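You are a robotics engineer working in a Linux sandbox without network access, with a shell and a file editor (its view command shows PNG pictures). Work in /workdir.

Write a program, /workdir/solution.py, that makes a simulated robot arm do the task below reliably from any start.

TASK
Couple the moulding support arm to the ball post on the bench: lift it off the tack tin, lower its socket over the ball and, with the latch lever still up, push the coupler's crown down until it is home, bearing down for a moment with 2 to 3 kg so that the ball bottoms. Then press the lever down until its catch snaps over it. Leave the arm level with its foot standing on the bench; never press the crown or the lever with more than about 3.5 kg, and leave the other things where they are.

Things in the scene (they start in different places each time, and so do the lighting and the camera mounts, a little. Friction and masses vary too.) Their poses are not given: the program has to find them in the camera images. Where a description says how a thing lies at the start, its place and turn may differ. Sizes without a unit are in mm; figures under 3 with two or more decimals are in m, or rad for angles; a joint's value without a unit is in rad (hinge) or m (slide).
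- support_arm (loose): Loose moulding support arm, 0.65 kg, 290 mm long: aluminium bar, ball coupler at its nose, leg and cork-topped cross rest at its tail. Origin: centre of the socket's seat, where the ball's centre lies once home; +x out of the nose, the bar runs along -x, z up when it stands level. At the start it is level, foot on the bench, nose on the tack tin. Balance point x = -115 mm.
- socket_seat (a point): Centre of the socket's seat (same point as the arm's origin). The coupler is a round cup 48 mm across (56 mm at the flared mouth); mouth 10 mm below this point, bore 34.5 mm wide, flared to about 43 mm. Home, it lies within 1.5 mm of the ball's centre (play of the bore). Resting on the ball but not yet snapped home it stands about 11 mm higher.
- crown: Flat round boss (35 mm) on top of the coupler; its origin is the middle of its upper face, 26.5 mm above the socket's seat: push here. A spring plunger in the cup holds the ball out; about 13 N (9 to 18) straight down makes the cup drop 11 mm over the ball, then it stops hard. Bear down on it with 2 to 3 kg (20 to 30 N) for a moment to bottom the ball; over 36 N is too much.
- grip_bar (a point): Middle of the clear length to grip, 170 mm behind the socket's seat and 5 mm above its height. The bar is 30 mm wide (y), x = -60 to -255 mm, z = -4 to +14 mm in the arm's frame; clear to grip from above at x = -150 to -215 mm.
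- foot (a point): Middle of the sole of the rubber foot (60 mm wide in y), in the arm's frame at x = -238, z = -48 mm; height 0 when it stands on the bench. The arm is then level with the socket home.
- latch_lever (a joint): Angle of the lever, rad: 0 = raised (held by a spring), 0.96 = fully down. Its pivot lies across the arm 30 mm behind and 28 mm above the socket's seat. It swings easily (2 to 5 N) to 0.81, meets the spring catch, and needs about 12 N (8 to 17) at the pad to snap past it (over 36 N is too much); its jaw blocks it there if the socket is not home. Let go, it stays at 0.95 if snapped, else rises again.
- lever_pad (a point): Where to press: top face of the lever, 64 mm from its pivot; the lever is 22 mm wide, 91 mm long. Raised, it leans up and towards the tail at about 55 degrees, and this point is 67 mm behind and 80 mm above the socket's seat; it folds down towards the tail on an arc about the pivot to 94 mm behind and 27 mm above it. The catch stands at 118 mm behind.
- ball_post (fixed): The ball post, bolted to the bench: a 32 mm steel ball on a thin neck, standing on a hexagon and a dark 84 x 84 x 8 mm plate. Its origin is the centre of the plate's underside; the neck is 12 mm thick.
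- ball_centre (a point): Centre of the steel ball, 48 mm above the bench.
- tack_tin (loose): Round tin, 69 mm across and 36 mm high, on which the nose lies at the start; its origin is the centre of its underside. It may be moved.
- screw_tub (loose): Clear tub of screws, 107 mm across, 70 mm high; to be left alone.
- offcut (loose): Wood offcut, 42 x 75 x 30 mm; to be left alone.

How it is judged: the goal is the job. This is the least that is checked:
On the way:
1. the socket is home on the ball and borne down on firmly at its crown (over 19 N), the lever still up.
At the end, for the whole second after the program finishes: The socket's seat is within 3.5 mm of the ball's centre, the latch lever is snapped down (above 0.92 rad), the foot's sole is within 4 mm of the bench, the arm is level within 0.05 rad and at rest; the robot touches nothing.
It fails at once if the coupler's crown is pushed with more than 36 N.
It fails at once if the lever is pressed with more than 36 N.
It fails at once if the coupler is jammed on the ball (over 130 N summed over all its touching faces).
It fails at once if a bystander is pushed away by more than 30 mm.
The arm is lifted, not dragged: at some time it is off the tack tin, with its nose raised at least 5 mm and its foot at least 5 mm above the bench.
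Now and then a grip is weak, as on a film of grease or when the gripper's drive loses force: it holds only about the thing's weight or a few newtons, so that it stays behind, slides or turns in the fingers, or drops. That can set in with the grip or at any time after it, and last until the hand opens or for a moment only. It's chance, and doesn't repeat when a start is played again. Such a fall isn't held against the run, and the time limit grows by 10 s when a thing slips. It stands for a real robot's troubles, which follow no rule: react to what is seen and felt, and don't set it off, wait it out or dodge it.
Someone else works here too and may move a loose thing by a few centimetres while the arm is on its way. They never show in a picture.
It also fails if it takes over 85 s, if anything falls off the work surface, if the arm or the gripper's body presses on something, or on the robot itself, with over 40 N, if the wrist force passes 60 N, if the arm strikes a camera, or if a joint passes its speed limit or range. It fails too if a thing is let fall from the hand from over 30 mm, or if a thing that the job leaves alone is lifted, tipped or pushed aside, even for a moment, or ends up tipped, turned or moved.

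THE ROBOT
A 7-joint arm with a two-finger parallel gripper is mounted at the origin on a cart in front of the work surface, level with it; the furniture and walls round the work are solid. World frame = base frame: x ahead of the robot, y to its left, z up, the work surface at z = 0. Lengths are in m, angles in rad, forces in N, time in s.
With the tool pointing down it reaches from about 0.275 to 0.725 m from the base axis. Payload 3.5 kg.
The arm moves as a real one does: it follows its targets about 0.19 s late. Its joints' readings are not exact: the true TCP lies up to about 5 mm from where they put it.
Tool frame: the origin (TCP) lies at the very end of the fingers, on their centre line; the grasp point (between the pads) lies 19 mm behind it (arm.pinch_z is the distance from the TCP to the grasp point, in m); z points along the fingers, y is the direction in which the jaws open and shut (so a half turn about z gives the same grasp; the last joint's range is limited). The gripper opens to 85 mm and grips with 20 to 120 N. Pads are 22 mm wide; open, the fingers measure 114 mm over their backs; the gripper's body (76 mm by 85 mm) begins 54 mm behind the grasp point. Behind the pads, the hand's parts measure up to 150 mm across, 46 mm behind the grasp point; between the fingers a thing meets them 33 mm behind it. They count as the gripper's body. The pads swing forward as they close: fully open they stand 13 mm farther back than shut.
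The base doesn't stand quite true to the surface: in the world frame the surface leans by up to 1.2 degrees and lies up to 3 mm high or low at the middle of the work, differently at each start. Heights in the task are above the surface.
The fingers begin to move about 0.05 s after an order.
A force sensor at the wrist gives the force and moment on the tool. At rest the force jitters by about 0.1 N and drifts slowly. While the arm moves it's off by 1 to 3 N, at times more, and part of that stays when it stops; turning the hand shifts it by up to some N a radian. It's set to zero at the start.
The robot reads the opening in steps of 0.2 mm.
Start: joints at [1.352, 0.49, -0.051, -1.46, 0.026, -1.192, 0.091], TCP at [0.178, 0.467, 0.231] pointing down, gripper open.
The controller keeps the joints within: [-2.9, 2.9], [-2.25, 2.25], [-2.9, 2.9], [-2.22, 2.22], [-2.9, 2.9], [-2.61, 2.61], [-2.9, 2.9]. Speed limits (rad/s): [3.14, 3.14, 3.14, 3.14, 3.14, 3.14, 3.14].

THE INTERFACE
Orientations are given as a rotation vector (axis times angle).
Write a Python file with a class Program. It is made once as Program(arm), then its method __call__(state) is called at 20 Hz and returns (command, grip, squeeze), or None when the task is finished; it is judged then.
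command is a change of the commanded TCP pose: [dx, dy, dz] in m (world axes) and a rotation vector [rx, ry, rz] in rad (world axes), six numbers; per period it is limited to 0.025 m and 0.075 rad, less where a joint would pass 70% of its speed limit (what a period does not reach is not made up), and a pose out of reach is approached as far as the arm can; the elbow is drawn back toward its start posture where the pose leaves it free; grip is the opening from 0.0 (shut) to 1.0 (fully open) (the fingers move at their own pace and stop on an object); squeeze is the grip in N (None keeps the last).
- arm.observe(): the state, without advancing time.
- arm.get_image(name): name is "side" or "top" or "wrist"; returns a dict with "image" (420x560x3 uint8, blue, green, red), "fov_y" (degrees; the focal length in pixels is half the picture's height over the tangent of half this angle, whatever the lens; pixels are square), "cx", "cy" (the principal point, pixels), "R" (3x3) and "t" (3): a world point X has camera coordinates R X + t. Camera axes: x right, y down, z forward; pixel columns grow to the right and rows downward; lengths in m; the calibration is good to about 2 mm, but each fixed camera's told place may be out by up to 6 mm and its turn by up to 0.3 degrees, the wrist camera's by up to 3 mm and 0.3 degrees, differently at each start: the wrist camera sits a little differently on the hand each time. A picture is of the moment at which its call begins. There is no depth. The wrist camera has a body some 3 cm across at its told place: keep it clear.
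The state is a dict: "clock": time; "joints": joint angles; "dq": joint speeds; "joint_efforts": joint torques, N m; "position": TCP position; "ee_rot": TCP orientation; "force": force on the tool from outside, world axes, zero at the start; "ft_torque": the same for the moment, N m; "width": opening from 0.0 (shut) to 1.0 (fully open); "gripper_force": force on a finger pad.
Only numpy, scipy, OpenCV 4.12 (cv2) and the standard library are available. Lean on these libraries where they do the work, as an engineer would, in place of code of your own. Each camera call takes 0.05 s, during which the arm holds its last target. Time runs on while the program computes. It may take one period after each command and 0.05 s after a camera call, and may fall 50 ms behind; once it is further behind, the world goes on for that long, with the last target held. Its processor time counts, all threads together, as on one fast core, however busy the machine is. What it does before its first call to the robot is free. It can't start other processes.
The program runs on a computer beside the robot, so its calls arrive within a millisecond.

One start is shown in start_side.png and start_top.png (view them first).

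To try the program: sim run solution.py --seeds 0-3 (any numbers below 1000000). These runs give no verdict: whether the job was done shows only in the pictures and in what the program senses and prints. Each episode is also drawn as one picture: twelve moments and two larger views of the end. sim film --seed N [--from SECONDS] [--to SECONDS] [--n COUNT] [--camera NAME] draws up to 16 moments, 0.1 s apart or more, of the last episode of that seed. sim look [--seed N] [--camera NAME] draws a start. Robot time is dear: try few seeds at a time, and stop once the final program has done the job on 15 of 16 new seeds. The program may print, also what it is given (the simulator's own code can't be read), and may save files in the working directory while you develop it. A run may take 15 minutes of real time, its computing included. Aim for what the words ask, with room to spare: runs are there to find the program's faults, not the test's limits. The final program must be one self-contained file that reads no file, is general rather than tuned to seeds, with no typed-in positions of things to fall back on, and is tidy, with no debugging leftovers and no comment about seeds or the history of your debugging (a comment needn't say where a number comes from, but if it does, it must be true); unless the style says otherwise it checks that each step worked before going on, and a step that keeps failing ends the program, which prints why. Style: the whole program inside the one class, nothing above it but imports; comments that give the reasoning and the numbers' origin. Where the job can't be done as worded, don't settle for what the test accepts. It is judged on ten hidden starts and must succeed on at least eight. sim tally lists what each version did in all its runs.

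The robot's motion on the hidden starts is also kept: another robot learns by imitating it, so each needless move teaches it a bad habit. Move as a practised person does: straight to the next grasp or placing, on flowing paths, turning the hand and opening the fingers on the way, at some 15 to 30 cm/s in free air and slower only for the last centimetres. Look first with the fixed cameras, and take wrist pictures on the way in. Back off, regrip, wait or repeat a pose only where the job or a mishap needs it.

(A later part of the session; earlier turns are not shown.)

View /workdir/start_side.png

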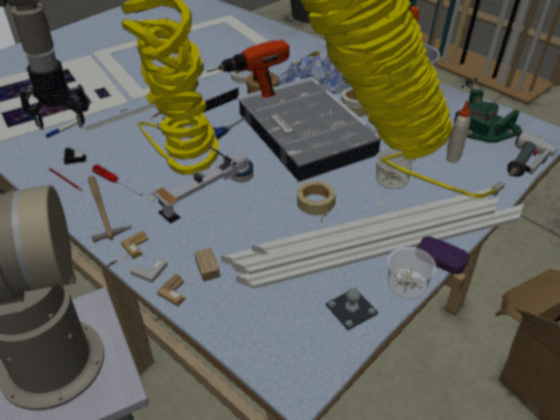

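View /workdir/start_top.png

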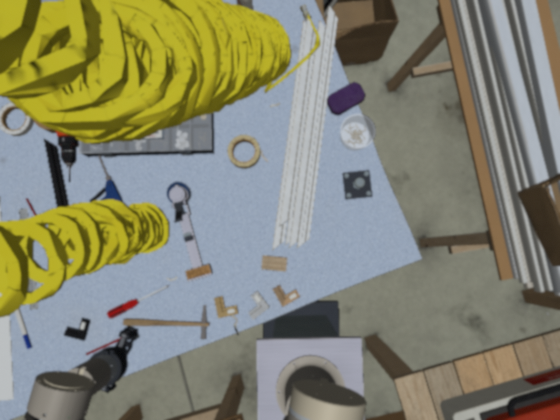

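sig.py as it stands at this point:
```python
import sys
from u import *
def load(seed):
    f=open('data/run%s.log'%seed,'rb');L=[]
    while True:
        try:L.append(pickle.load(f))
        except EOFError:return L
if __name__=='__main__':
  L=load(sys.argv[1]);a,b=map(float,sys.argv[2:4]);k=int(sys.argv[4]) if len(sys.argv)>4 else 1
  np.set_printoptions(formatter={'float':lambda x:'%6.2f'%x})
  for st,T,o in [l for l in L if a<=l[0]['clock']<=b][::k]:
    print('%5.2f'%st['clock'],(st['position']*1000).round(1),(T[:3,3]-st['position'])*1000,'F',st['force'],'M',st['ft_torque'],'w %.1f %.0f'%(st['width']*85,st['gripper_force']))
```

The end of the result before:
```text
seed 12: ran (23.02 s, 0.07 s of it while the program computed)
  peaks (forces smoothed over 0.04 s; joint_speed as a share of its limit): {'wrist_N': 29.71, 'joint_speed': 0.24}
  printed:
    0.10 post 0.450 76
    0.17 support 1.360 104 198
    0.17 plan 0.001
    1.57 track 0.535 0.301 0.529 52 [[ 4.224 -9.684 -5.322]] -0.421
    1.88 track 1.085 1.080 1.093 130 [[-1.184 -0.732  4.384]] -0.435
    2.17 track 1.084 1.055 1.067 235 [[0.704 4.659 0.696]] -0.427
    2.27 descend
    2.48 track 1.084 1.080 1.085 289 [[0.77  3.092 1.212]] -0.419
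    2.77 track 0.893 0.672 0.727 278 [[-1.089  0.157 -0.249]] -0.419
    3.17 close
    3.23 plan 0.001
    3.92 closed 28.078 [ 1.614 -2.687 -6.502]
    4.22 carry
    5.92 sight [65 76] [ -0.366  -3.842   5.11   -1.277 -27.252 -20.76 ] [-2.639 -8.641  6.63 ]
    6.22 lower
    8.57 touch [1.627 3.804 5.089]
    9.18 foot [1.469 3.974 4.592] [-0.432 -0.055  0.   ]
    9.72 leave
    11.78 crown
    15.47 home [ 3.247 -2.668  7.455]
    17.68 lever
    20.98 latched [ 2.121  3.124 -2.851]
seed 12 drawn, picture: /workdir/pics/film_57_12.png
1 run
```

View /workdir/pics/film_57_12.png

```bash
cd /workdir; python3 sig.py 12 2.6 9.9 2; echo;  python3 sig.py 12 11.4 21.4 2
```

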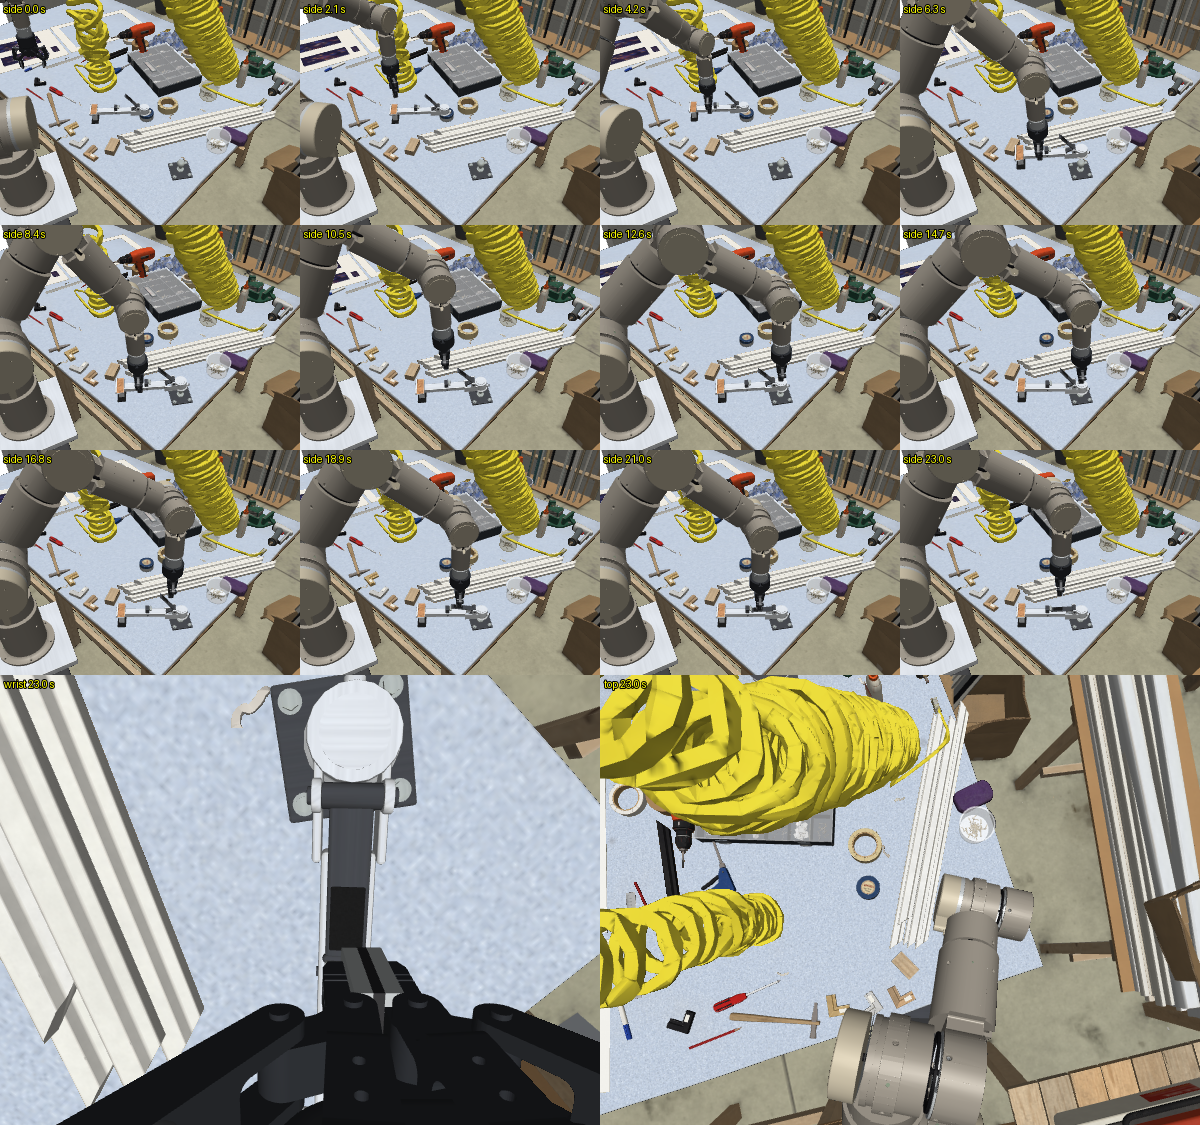

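```text
 2.62 [443.90 245.70 105.20] [  0.53  -3.94 -34.43] F [  1.15   2.76   1.10] M [ -0.13  -0.02   0.02] w 65.9 0
 2.73 [445.80 246.40  93.30] [ -1.14  -4.28 -40.52] F [  1.18   3.08   0.22] M [ -0.09   0.03   0.02] w 65.9 0
 2.88 [445.60 246.10  76.00] [ -0.88  -3.74 -35.21] F [  0.24   2.02  -0.29] M [ -0.10   0.09   0.03] w 65.9 0
 2.98 [446.80 246.50  64.10] [ -2.06  -3.82 -33.47] F [  0.54   1.97  -0.22] M [ -0.09   0.05   0.02] w 65.9 0
 3.08 [446.40 246.70  51.50] [ -1.69  -3.97 -23.20] F [  0.78   2.01   0.23] M [ -0.09   0.06   0.02] w 65.9 0
 3.17 [445.90 246.40  41.40] [ -1.09  -3.72 -13.16] F [  1.14   1.80  -0.73] M [ -0.09   0.07   0.02] w 65.9 0
 3.33 [446.60 246.20  36.30] [ -1.85  -3.54  -8.06] F [  1.30   2.06  -0.06] M [ -0.11   0.06   0.03] w 60.1 0
 3.42 [446.30 244.60  35.40] [ -1.55  -1.85  -7.14] F [ -0.28  -5.18   6.42] M [ -1.59   0.53   0.08] w 45.5 3
 3.52 [446.60 243.00  34.30] [ -1.88  -0.32  -6.04] F [ -1.37  -1.19  18.61] M [ -0.15  -0.16   0.41] w 30.6 17
 3.62 [447.30 244.50  34.80] [ -2.50  -1.81  -6.55] F [ -1.06  -2.82  13.38] M [ -1.21   0.58   0.18] w 28.1 107
 3.73 [447.30 244.50  34.80] [ -2.49  -1.80  -6.53] F [ -1.36  -2.15  16.26] M [ -1.07   0.63   0.21] w 28.1 107
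 3.83 [447.30 244.50  34.80] [ -2.49  -1.81  -6.53] F [ -1.67  -1.93  16.73] M [ -1.05   0.68   0.20] w 28.1 107
 3.92 [447.30 244.50  34.80] [ -2.49  -1.81   2.47] F [ -1.67  -1.88  16.63] M [ -1.05   0.69   0.21] w 28.1 107
 4.08 [447.20 244.60  34.90] [ -2.45  -1.88  16.61] F [  2.62  -0.96  -2.73] M [ -0.67  -0.12   0.21] w 28.1 106
 4.17 [444.50 245.50  39.90] [  0.28  -2.81  26.65] F [ -0.11   3.10  -8.55] M [  0.20   0.63   0.05] w 28.1 107
 4.28 [444.20 244.40  52.20] [  0.31  -7.65  26.16] F [  0.17   1.03  -7.90] M [ -0.18   0.39  -0.06] w 28.1 106
 4.38 [445.90 246.30  67.20] [ -1.90 -23.30  18.55] F [  1.53   3.72  -7.14] M [  0.16   0.35   0.04] w 28.1 107
 4.47 [447.20 242.60  80.00] [ -4.02 -40.70   7.91] F [  1.16   3.48  -6.45] M [  0.20   0.45   0.04] w 28.1 107
 4.58 [447.90 230.10  88.50] [ -5.78 -54.12  -2.31] F [  2.17   3.41  -5.45] M [  0.21   0.30   0.07] w 28.1 107
 4.67 [445.40 209.30  91.40] [ -4.28 -59.21  -6.83] F [  0.68   2.64  -7.38] M [  0.06   0.51   0.01] w 28.1 107
 4.78 [444.90 185.50  91.90] [ -4.79 -61.47  -6.60] F [  2.36   2.82  -6.81] M [  0.05   0.38   0.04] w 28.1 107
 4.88 [444.10 160.20  91.70] [ -4.98 -62.13  -5.66] F [  1.49   2.71  -6.71] M [  0.04   0.42   0.02] w 28.1 107
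 4.97 [443.10 134.60  92.10] [ -5.05 -62.44  -5.27] F [  1.59   1.94  -6.84] M [  0.03   0.42   0.02] w 28.1 107
 5.08 [442.20 108.80  92.80] [ -5.10 -62.66  -5.20] F [  1.04   1.41  -7.68] M [  0.02   0.40   0.03] w 28.1 107
 5.17 [441.10  83.00  93.50] [ -5.07 -62.82  -5.21] F [  0.84   3.69  -7.20] M [  0.03   0.42   0.03] w 28.1 107
 5.28 [440.00  57.10  94.30] [ -4.95 -62.86  -5.25] F [  1.90   2.52  -6.91] M [  0.05   0.41   0.02] w 28.1 107
 5.38 [438.80  30.70  95.20] [ -4.75 -62.43  -5.43] F [  1.00   3.33  -7.62] M [  0.04   0.42   0.03] w 28.1 107
 5.47 [437.50   4.40  96.10] [ -4.51 -62.09  -5.55] F [ -0.70   0.84  -6.53] M [  0.01   0.42   0.03] w 28.1 107
 5.58 [436.40 -21.30  96.80] [ -4.21 -58.23  -5.63] F [  0.82   2.25  -7.52] M [  0.04   0.43   0.03] w 28.1 107
 5.72 [434.20 -58.00  97.80] [ -3.03 -48.21  -5.77] F [  1.14  -1.06  -7.44] M [ -0.28   0.39  -0.04] w 28.1 106
 5.92 [431.30 -91.20  98.30] [ -0.43 -16.09  -7.91] F [  2.23   1.60  -6.81] M [ -0.09   0.40   0.00] w 28.1 107
 6.03 [431.30 -99.70  98.70] [ -1.32 -10.59 -12.69] F [  1.51   0.77  -7.24] M [ -0.14   0.39  -0.00] w 28.1 107
 6.12 [433.40 -102.70  97.90] [ -4.20 -10.55 -16.30] F [  1.12   1.48  -6.09] M [  0.08   0.44   0.02] w 28.1 107
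 6.22 [434.30 -105.80  94.60] [ -5.50  -8.93 -16.10] F [  1.29   2.03  -6.38] M [ -0.00   0.36   0.02] w 28.1 107
 6.33 [431.60 -107.50  89.20] [ -2.84  -7.23 -12.77] F [  0.65   1.45  -7.90] M [  0.07   0.53   0.01] w 28.1 107
 6.42 [430.80 -109.20  85.70] [ -2.04  -5.54 -11.27] F [  1.20   1.52  -7.88] M [  0.06   0.53   0.01] w 28.1 107
 6.53 [431.20 -110.40  83.60] [ -2.37  -4.32 -11.11] F [  1.36   1.70  -7.26] M [  0.07   0.46   0.02] w 28.1 107
 6.62 [430.90 -111.40  81.60] [ -2.14  -3.34 -11.08] F [  1.54   1.76  -7.03] M [  0.08   0.49   0.02] w 28.1 107
 6.72 [430.70 -111.90  79.50] [ -1.87  -2.84 -10.73] F [  1.43   1.65  -6.55] M [  0.04   0.49   0.01] w 28.1 107
 6.83 [430.80 -111.50  77.40] [ -2.00  -3.27 -10.36] F [  1.31   2.13  -7.02] M [  0.10   0.49   0.02] w 28.1 107
 6.92 [430.80 -111.40  75.50] [ -2.04  -3.36 -10.37] F [  1.55   2.42  -6.80] M [  0.07   0.48   0.01] w 28.1 107
 7.03 [430.80 -111.40  73.70] [ -2.05  -3.35 -10.43] F [  1.68   2.05  -6.95] M [  0.07   0.49   0.01] w 28.1 107
 7.12 [430.80 -111.30  71.80] [ -2.04  -3.40 -10.42] F [  1.24   2.00  -6.92] M [  0.08   0.49   0.02] w 28.1 107
 7.22 [430.80 -111.30  70.00] [ -2.03  -3.43 -10.44] F [  1.01   1.96  -6.94] M [  0.08   0.47   0.02] w 28.1 107
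 7.33 [430.80 -111.30  68.10] [ -2.03  -3.44 -10.43] F [  1.24   1.54  -6.88] M [  0.08   0.47   0.02] w 28.1 107
 7.42 [430.80 -111.30  66.20] [ -2.03  -3.45 -10.24] F [  1.70   1.55  -6.49] M [  0.08   0.49   0.01] w 28.1 107
 7.53 [430.80 -111.30  64.30] [ -2.01  -3.46 -10.22] F [  1.53   1.85  -7.08] M [  0.08   0.48   0.02] w 28.1 107
 7.62 [430.80 -111.30  62.50] [ -2.02  -3.46 -10.19] F [  1.35   2.04  -6.49] M [  0.08   0.49   0.02] w 28.1 107
 7.72 [430.80 -111.30  60.70] [ -2.04  -3.46 -10.30] F [  1.30   1.90  -7.00] M [  0.08   0.48   0.02] w 28.1 107
 7.83 [430.80 -111.30  58.90] [ -2.04  -3.47 -10.36] F [  1.48   2.13  -6.87] M [  0.08   0.49   0.02] w 28.1 107
 7.92 [430.80 -111.30  57.10] [ -2.04  -3.47 -10.38] F [  1.43   1.86  -6.72] M [  0.09   0.48   0.01] w 28.1 107
 8.03 [430.80 -111.30  55.20] [ -1.99  -3.46 -10.34] F [  1.17   1.77  -6.90] M [  0.05   0.49  -0.01] w 28.1 107
 8.12 [430.70 -111.40  53.40] [ -1.91  -3.37 -10.06] F [  0.16   1.84  -6.31] M [ -0.02   0.55  -0.08] w 28.1 107
 8.22 [430.50 -111.50  51.60] [ -1.88  -3.29  -9.64] F [ -0.30   2.12  -5.83] M [ -0.11   0.61  -0.15] w 28.1 106
 8.32 [430.50 -111.50  50.00] [ -2.12  -3.24  -8.89] F [ -0.96   1.28  -4.78] M [ -0.20   0.58  -0.23] w 28.1 106
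 8.43 [430.40 -111.60  48.70] [ -2.43  -3.16  -8.05] F [ -1.13   1.12  -3.86] M [ -0.32   0.54  -0.29] w 28.1 106
 8.53 [430.40 -111.60  47.70] [ -2.71  -3.12  -7.41] F [ -0.93   0.93  -3.71] M [ -0.45   0.46  -0.35] w 28.1 106
 8.62 [430.30 -111.70  47.20] [ -2.62  -3.11  -7.48] F [ -0.85   0.54  -3.32] M [ -0.55   0.33  -0.37] w 28.1 106
 8.72 [430.30 -111.70  46.70] [ -2.52  -3.08  -7.63] F [ -0.42   0.69  -3.14] M [ -0.57   0.29  -0.37] w 28.1 106
 8.82 [430.10 -111.80  46.00] [ -2.36  -2.97  -7.55] F [ -0.04   0.23  -3.18] M [ -0.61   0.22  -0.36] w 28.1 106
 8.93 [430.30 -111.40  45.20] [ -2.51  -3.37  -7.43] F [  0.21  -1.40  -3.19] M [ -0.93   0.12  -0.59] w 28.1 106
 9.03 [430.30 -111.50  44.60] [ -2.48  -3.36  -7.50] F [  0.90  -1.77  -3.02] M [ -0.99   0.05  -0.60] w 28.1 106
 9.12 [430.30 -111.50  44.30] [ -2.43  -3.30  -7.76] F [  0.05  -0.99   3.23] M [ -0.82   0.20  -0.60] w 28.1 106
 9.22 [430.40 -111.80  44.00] [ -2.54  -3.09  -7.51] F [ -0.57  -1.39   8.77] M [ -0.86   0.35  -0.71] w 28.1 107
 9.32 [430.60 -112.00  43.80] [ -2.67  -2.86  -7.27] F [ -0.83  -1.04  13.10] M [ -0.83   0.46  -0.78] w 28.1 107
 9.43 [430.60 -112.00  43.70] [ -2.71  -2.82  -7.22] F [ -1.74  -0.70  15.62] M [ -0.76   0.61  -0.79] w 28.1 108
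 9.53 [430.30 -110.60  42.60] [ -2.44  -4.27  -6.14] F [  1.62   2.51   0.20] M [ -0.00   0.11   0.01] w 41.3 0
 9.62 [430.20 -110.80  42.50] [ -2.32  -4.08  -5.98] F [  1.35   2.02   0.33] M [ -0.07   0.13   0.01] w 54.5 0
 9.72 [430.20 -110.70  42.40] [ -2.96  -3.88   3.02] F [  1.48   1.74   0.20] M [ -0.08   0.12   0.02] w 55.1 0
 9.82 [429.80 -111.00  42.70] [ -3.61  -3.07  18.47] F [  2.16   1.79  -0.41] M [ -0.10   0.06   0.02] w 55.1 0

11.43 [567.20 -170.20 132.10] [  4.95  -6.59 -30.42] F [  0.95   2.16  -0.06] M [ -0.08   0.09   0.01] w 0.0 0
11.53 [571.00 -171.70 122.00] [  2.44  -5.69 -29.35] F [  1.33   1.84   0.51] M [ -0.09   0.11   0.02] w 0.0 0
11.62 [574.50 -173.00 112.80] [ -0.77  -4.54 -21.98] F [  1.97   1.59   0.69] M [ -0.10   0.07   0.02] w 0.0 0
11.72 [574.90 -173.40 103.70] [ -1.20  -4.12 -12.96] F [  0.79   2.60   0.23] M [ -0.09   0.10   0.02] w 0.0 0
11.82 [575.00 -173.70  99.40] [ -1.28  -3.82  -9.77] F [  0.98   1.84  -0.38] M [ -0.08   0.12   0.02] w 0.0 0
11.93 [575.90 -174.20  98.30] [ -2.15  -3.41  -9.87] F [  1.38   2.23   0.34] M [ -0.08   0.10   0.03] w 0.0 0
12.03 [576.10 -174.20  97.00] [ -2.37  -3.36  -9.82] F [  1.46   1.68   0.44] M [ -0.07   0.11   0.01] w 0.0 0
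12.12 [575.90 -174.10  95.40] [ -2.20  -3.44  -9.41] F [  1.56   2.14   0.35] M [ -0.07   0.11   0.01] w 0.0 0
12.22 [575.80 -174.10  93.90] [ -2.10  -3.45  -9.14] F [  0.91   1.82  -0.05] M [ -0.07   0.12   0.00] w 0.0 0
12.32 [575.80 -174.10  92.60] [ -2.06  -3.44  -9.01] F [  1.41   1.92   0.22] M [ -0.08   0.10   0.01] w 0.0 0
12.43 [576.10 -174.40  91.90] [ -2.39  -3.17  -9.33] F [  0.46   2.53   6.11] M [ -0.02   0.15   0.03] w -0.0 3
12.53 [576.60 -174.70  91.20] [ -2.87  -2.90  -9.44] F [  1.48   2.40   8.26] M [ -0.11  -0.04   0.01] w -0.0 4
12.62 [576.90 -174.80  90.70] [ -3.24  -2.77  -9.63] F [  1.05   2.39   9.30] M [ -0.17  -0.00   0.02] w -0.0 4
12.72 [577.30 -174.90  90.20] [ -3.60  -2.64  -9.61] F [  0.16   3.68  15.26] M [  0.09   0.10   0.02] w -0.0 8
12.82 [577.60 -175.10  89.60] [ -3.91  -2.44  -9.52] F [  1.60   2.64  13.55] M [ -0.10  -0.17   0.02] w -0.0 7
12.93 [577.80 -175.20  89.30] [ -4.06  -2.39  -9.64] F [  0.87   3.29  17.00] M [  0.01  -0.05   0.01] w -0.0 8
13.03 [577.90 -175.50  88.60] [ -4.16  -2.05  -9.55] F [  2.45   1.46  12.79] M [ -0.37  -0.30   0.01] w -0.0 6
13.12 [578.00 -175.70  88.00] [ -4.32  -1.90  -9.56] F [  3.62   0.49  11.38] M [ -0.57  -0.57   0.01] w -0.0 6
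13.22 [578.20 -175.70  87.60] [ -4.47  -1.84  -9.79] F [  3.36   0.99  13.98] M [ -0.45  -0.52   0.02] w -0.0 7
13.32 [578.40 -175.80  87.10] [ -4.65  -1.76  -9.84] F [  4.43   0.54  12.93] M [ -0.58  -0.69   0.02] w -0.0 6
13.43 [578.50 -175.80  86.70] [ -4.81  -1.73 -10.09] F [  4.62  -0.23   9.98] M [ -0.70  -0.73   0.03] w -0.0 5
13.53 [578.70 -175.90  86.10] [ -4.98  -1.64 -10.10] F [  4.56  -0.13  12.69] M [ -0.63  -0.79   0.02] w -0.0 6
13.62 [578.90 -176.00  85.40] [ -5.17  -1.61 -10.11] F [  5.56  -0.16  12.97] M [ -0.64  -0.93   0.02] w -0.0 6
13.72 [579.00 -176.00  85.00] [ -5.26  -1.57 -10.27] F [  5.72  -1.10  11.29] M [ -0.78  -1.06   0.02] w -0.0 5
13.82 [579.10 -176.10  84.50] [ -5.40  -1.46 -10.30] F [  5.33  -0.29  14.37] M [ -0.69  -0.93   0.01] w -0.0 7
13.93 [579.20 -176.20  83.80] [ -5.50  -1.35 -10.24] F [  5.90  -0.45  13.32] M [ -0.77  -1.05   0.02] w -0.0 6
14.03 [579.30 -176.30  83.20] [ -5.59  -1.24 -10.28] F [  6.93  -1.27  12.76] M [ -0.89  -1.18   0.01] w -0.0 6
14.12 [579.30 -176.40  82.70] [ -5.62  -1.14 -10.36] F [  7.49  -1.83  11.59] M [ -1.07  -1.32   0.02] w 0.0 5
14.22 [579.40 -176.50  82.20] [ -5.69  -1.03 -10.55] F [  7.15  -2.09  10.14] M [ -1.07  -1.16   0.02] w 0.0 5
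14.32 [579.20 -176.60  81.40] [ -5.50  -0.94 -10.35] F [  7.09  -3.22   9.77] M [ -1.30  -1.33   0.03] w 0.0 5
14.43 [579.00 -176.70  80.60] [ -5.30  -0.89 -10.31] F [  6.70  -3.48   9.97] M [ -1.31  -1.16   0.01] w 0.0 5
14.53 [578.80 -176.70  79.80] [ -5.14  -0.90 -10.31] F [  6.41  -2.57   9.13] M [ -1.13  -1.09   0.02] w 0.0 4
14.62 [578.50 -176.60  78.90] [ -4.83  -0.98 -10.24] F [  5.59  -1.47   7.35] M [ -1.02  -0.97   0.02] w 0.0 3
14.72 [578.40 -176.70  78.00] [ -4.69  -0.90 -10.19] F [  5.91  -3.26   8.51] M [ -1.33  -0.92   0.00] w 0.0 4
14.82 [578.30 -176.70  77.20] [ -4.64  -0.86 -10.19] F [  5.51  -2.46  10.82] M [ -1.11  -0.83   0.00] w 0.0 5
14.93 [578.40 -176.80  77.00] [ -4.73  -0.77 -10.44] F [  3.21  -1.17  16.80] M [ -0.87  -0.46  -0.00] w 0.0 8
15.03 [578.50 -176.90  76.90] [ -4.78  -0.71 -10.48] F [  1.47  -0.03  21.98] M [ -0.64  -0.14   0.00] w 0.0 11
15.12 [578.50 -176.90  76.80] [ -4.81  -0.69 -10.36] F [  0.11   1.06  25.90] M [ -0.47   0.11  -0.01] w 0.0 13
15.22 [578.50 -176.90  76.70] [ -4.83  -0.68 -10.17] F [ -0.58   1.57  27.85] M [ -0.38   0.23  -0.00] w 0.0 14
15.32 [578.60 -176.90  76.60] [ -4.86  -0.70  -9.90] F [ -0.35   1.34  27.12] M [ -0.39   0.18  -0.01] w -0.0 13
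15.43 [578.60 -176.90  76.60] [ -4.87  -0.69  -9.68] F [ -0.51   1.66  28.42] M [ -0.37   0.22  -0.01] w -0.0 14
15.57 [578.60 -176.90  76.50] [ -4.28  -0.96   4.70] F [ -1.01   1.97  29.90] M [ -0.31   0.32  -0.02] w -0.0 15
15.68 [577.60 -176.30  77.10] [ -2.84  -1.71  15.45] F [  7.60  -1.93   6.81] M [ -0.76  -1.13   0.03] w 0.0 3
15.78 [573.10 -173.10  80.90] [  0.98  -4.57  21.38] F [  0.53   2.88  -1.59] M [ -0.04   0.12   0.02] w 0.0 0
15.88 [574.50 -173.90  91.40] [ -5.01  -1.74  15.87] F [  0.92   1.47  -0.43] M [ -0.11   0.06   0.01] w 0.0 0
15.97 [574.30 -174.00 100.70] [ -9.34   0.41  11.42] F [  2.51   2.11   0.61] M [ -0.11   0.03   0.03] w 0.0 0
16.07 [571.40 -172.80 108.10] [-10.96   1.38   8.88] F [  0.93   2.49  -0.09] M [ -0.09   0.09   0.02] w 0.0 0
16.18 [568.90 -172.10 115.70] [-13.02   2.72   6.19] F [  1.44   1.30   0.38] M [ -0.15   0.06   0.02] w 0.0 0
16.27 [564.30 -168.60 120.80] [-12.92   1.32   5.94] F [  1.42   1.99   0.65] M [ -0.06   0.07   0.01] w 0.0 0
16.38 [559.50 -166.70 126.10] [-12.65   1.58   5.60] F [  1.77   1.89   0.35] M [ -0.10   0.06   0.02] w 0.0 0
16.48 [555.00 -164.60 131.20] [-12.72   1.58   5.34] F [  1.61   2.28  -0.40] M [ -0.10   0.08   0.03] w 0.0 0
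16.57 [550.50 -162.40 136.20] [-14.26   2.15   0.12] F [  1.31   2.94   0.22] M [ -0.10   0.07   0.02] w 0.0 0
16.68 [545.80 -160.30 140.30] [-15.86   2.90  -5.17] F [  1.93   1.43   0.63] M [ -0.09   0.02   0.02] w 0.0 0
16.77 [539.70 -157.50 141.40] [-15.19   2.72  -9.77] F [  1.25   1.64   0.50] M [ -0.10   0.06   0.02] w 0.0 0
16.88 [533.90 -154.80 140.50] [-14.97   2.51 -12.34] F [  0.88   1.95   0.89] M [ -0.10   0.06   0.03] w 0.0 0
16.98 [528.30 -152.10 138.00] [-13.80   1.93 -14.85] F [  0.49   1.84   0.55] M [ -0.10   0.06   0.02] w 0.0 0
17.07 [523.10 -149.70 134.70] [-13.07   1.54 -16.46] F [  0.82   1.68   0.64] M [ -0.11   0.06   0.02] w 0.0 0
17.18 [518.60 -147.70 130.60] [-11.99   1.15 -18.30] F [  1.93   1.30   1.47] M [ -0.23  -0.04   0.02] w 0.0 1
17.27 [514.10 -145.70 125.70] [-10.94   0.72 -19.28] F [  1.90   1.03   1.59] M [ -0.25  -0.03   0.02] w 0.0 1
17.38 [510.50 -143.90 120.70] [ -9.26  -0.16 -17.65] F [  1.67   1.25   1.94] M [ -0.32  -0.06   0.03] w 0.0 1
17.48 [507.60 -142.50 116.30] [ -8.36  -0.68 -16.67] F [  1.67   0.90   2.00] M [ -0.34  -0.11   0.03] w 0.0 1
17.57 [504.90 -141.30 111.80] [ -7.65  -1.01 -15.45] F [  2.22   1.00   1.88] M [ -0.33  -0.15   0.02] w 0.0 1
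17.68 [502.70 -140.10 107.60] [ -6.07  -1.79 -13.03] F [  1.82   0.71   1.90] M [ -0.31  -0.19   0.03] w 0.0 1
17.77 [500.60 -139.10 104.10] [ -3.97  -2.79 -10.60] F [  1.65   1.06   1.80] M [ -0.27  -0.20   0.04] w 0.0 1
17.88 [499.40 -138.70 101.90] [ -2.82  -3.25  -9.40] F [  2.07   1.10   1.89] M [ -0.26  -0.22   0.03] w 0.0 1
17.98 [499.00 -138.60 100.40] [ -2.40  -3.35  -8.92] F [  2.04   1.25   2.90] M [ -0.22  -0.09   0.03] w 0.0 1
18.07 [498.70 -138.50  99.10] [ -2.07  -3.43  -8.63] F [  1.15   1.74   2.71] M [ -0.18   0.02   0.04] w 0.0 1
18.18 [498.40 -138.50  97.90] [ -1.80  -3.49  -8.45] F [  0.99   1.67   2.79] M [ -0.12   0.17   0.03] w 0.0 1
18.27 [498.40 -138.40  96.80] [ -1.81  -3.51  -8.37] F [  0.89   2.23   2.80] M [ -0.11   0.16   0.02] w 0.0 1
18.38 [498.50 -138.40  95.80] [ -1.89  -3.51  -8.36] F [  0.81   2.04   2.95] M [ -0.08   0.17   0.02] w 0.0 1
18.48 [498.50 -138.40  94.80] [ -1.92  -3.51  -8.35] F [  0.65   2.28   2.98] M [ -0.08   0.19   0.02] w 0.0 1
18.57 [498.50 -138.40  93.80] [ -1.93  -3.50  -8.33] F [  0.52   1.81   3.33] M [ -0.07   0.19   0.02] w 0.0 1
18.68 [498.50 -138.40  92.80] [ -1.94  -3.49  -8.33] F [  0.53   1.79   3.04] M [ -0.07   0.22   0.01] w 0.0 1
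18.77 [498.50 -138.50  91.80] [ -1.94  -3.48  -8.32] F [  0.70   2.13   3.19] M [ -0.08   0.22   0.02] w 0.0 1
18.88 [498.50 -138.50  90.80] [ -1.94  -3.48  -8.31] F [  0.50   2.16   3.22] M [ -0.08   0.23   0.02] w 0.0 1
18.98 [498.50 -138.50  89.80] [ -1.94  -3.47  -8.30] F [  0.69   2.38   3.27] M [ -0.07   0.24   0.02] w 0.0 1
19.07 [498.50 -138.50  88.90] [ -1.94  -3.46  -8.31] F [  0.26   2.04   3.27] M [ -0.08   0.25   0.02] w 0.0 1
19.18 [498.50 -138.50  87.90] [ -1.93  -3.45  -8.31] F [  0.20   2.35   3.25] M [ -0.10   0.28   0.02] w 0.0 1
19.27 [498.50 -138.50  86.90] [ -1.93  -3.45  -8.31] F [  0.12   2.11   3.23] M [ -0.11   0.27   0.02] w 0.0 1
19.38 [498.50 -138.50  85.90] [ -1.92  -3.42  -8.27] F [ -0.21   2.20   5.86] M [ -0.08   0.40   0.01] w 0.0 3
19.48 [498.50 -138.70  85.50] [ -1.88  -3.26  -8.40] F [ -2.07   3.43  12.26] M [  0.17   0.84   0.01] w -0.0 6
19.57 [498.40 -138.70  84.60] [ -1.77  -3.27  -8.15] F [ -2.09   2.74   9.54] M [  0.07   0.76   0.02] w -0.0 4
19.68 [498.30 -138.60  83.70] [ -1.68  -3.30  -7.96] F [ -1.64   2.71   7.97] M [  0.00   0.71   0.02] w -0.0 4
19.77 [498.20 -138.70  83.00] [ -1.61  -3.25  -8.00] F [ -2.19   2.80  10.33] M [  0.08   0.86   0.01] w -0.0 5
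19.88 [498.20 -138.70  82.50] [ -1.55  -3.22  -8.05] F [ -2.57   2.87   9.38] M [  0.07   0.90   0.01] w -0.0 4
19.98 [498.30 -138.70  81.50] [ -1.68  -3.26  -7.89] F [ -1.17   2.11   5.65] M [ -0.13   0.58   0.03] w 0.0 3
20.07 [498.30 -138.70  80.70] [ -1.69  -3.28  -7.99] F [ -1.45   2.02   6.06] M [ -0.19   0.57   0.02] w 0.0 3
20.18 [498.30 -138.70  80.00] [ -1.73  -3.24  -8.09] F [ -1.13   1.95   6.04] M [ -0.15   0.54   0.01] w 0.0 3
20.27 [498.40 -138.70  79.10] [ -1.83  -3.21  -8.13] F [  0.11   1.75   4.91] M [ -0.17   0.38   0.01] w 0.0 2
20.38 [498.80 -138.40  78.00] [ -2.17  -3.56  -8.10] F [  1.24   2.08   0.16] M [ -0.09   0.03   0.03] w 0.0 0
20.48 [498.70 -138.40  77.30] [ -2.13  -3.55  -8.33] F [  0.45   2.59   4.42] M [ -0.02   0.18   0.03] w -0.0 2
20.57 [498.80 -138.50  76.50] [ -2.15  -3.49  -8.39] F [ -0.44   3.20   8.13] M [  0.01   0.39   0.03] w -0.0 4
20.68 [498.70 -138.60  76.00] [ -2.13  -3.32  -8.43] F [ -2.03   4.34  14.33] M [  0.24   0.66   0.03] w -0.0 7
20.77 [498.70 -138.70  75.70] [ -2.13  -3.23  -8.29] F [ -3.68   5.12  19.69] M [  0.42   0.96   0.02] w -0.0 10
20.88 [498.70 -138.80  75.40] [ -2.12  -3.16  -8.05] F [ -4.70   5.86  23.50] M [  0.55   1.16   0.02] w -0.0 12
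20.98 [498.70 -138.80  75.30] [ -2.12  -3.12  -5.58] F [ -5.19   6.14  25.41] M [  0.63   1.28   0.01] w -0.0 13
21.07 [498.70 -138.80  75.30] [ -2.12  -3.12   5.76] F [ -5.28   6.28  25.53] M [  0.65   1.27   0.02] w -0.0 13
21.18 [498.40 -138.70  76.20] [ -1.81  -3.23  23.88] F [  3.26   1.55  10.96] M [ -0.28  -0.52   0.04] w -0.0 5
21.27 [495.20 -137.30  82.60] [  1.38  -4.68  37.41] F [  0.93   1.84  -1.33] M [ -0.10   0.09   0.03] w 0.0 0
21.38 [496.40 -137.10  98.90] [  0.21  -4.84  36.97] F [  0.53   2.62   0.35] M [ -0.10   0.02   0.03] w 0.0 0
```

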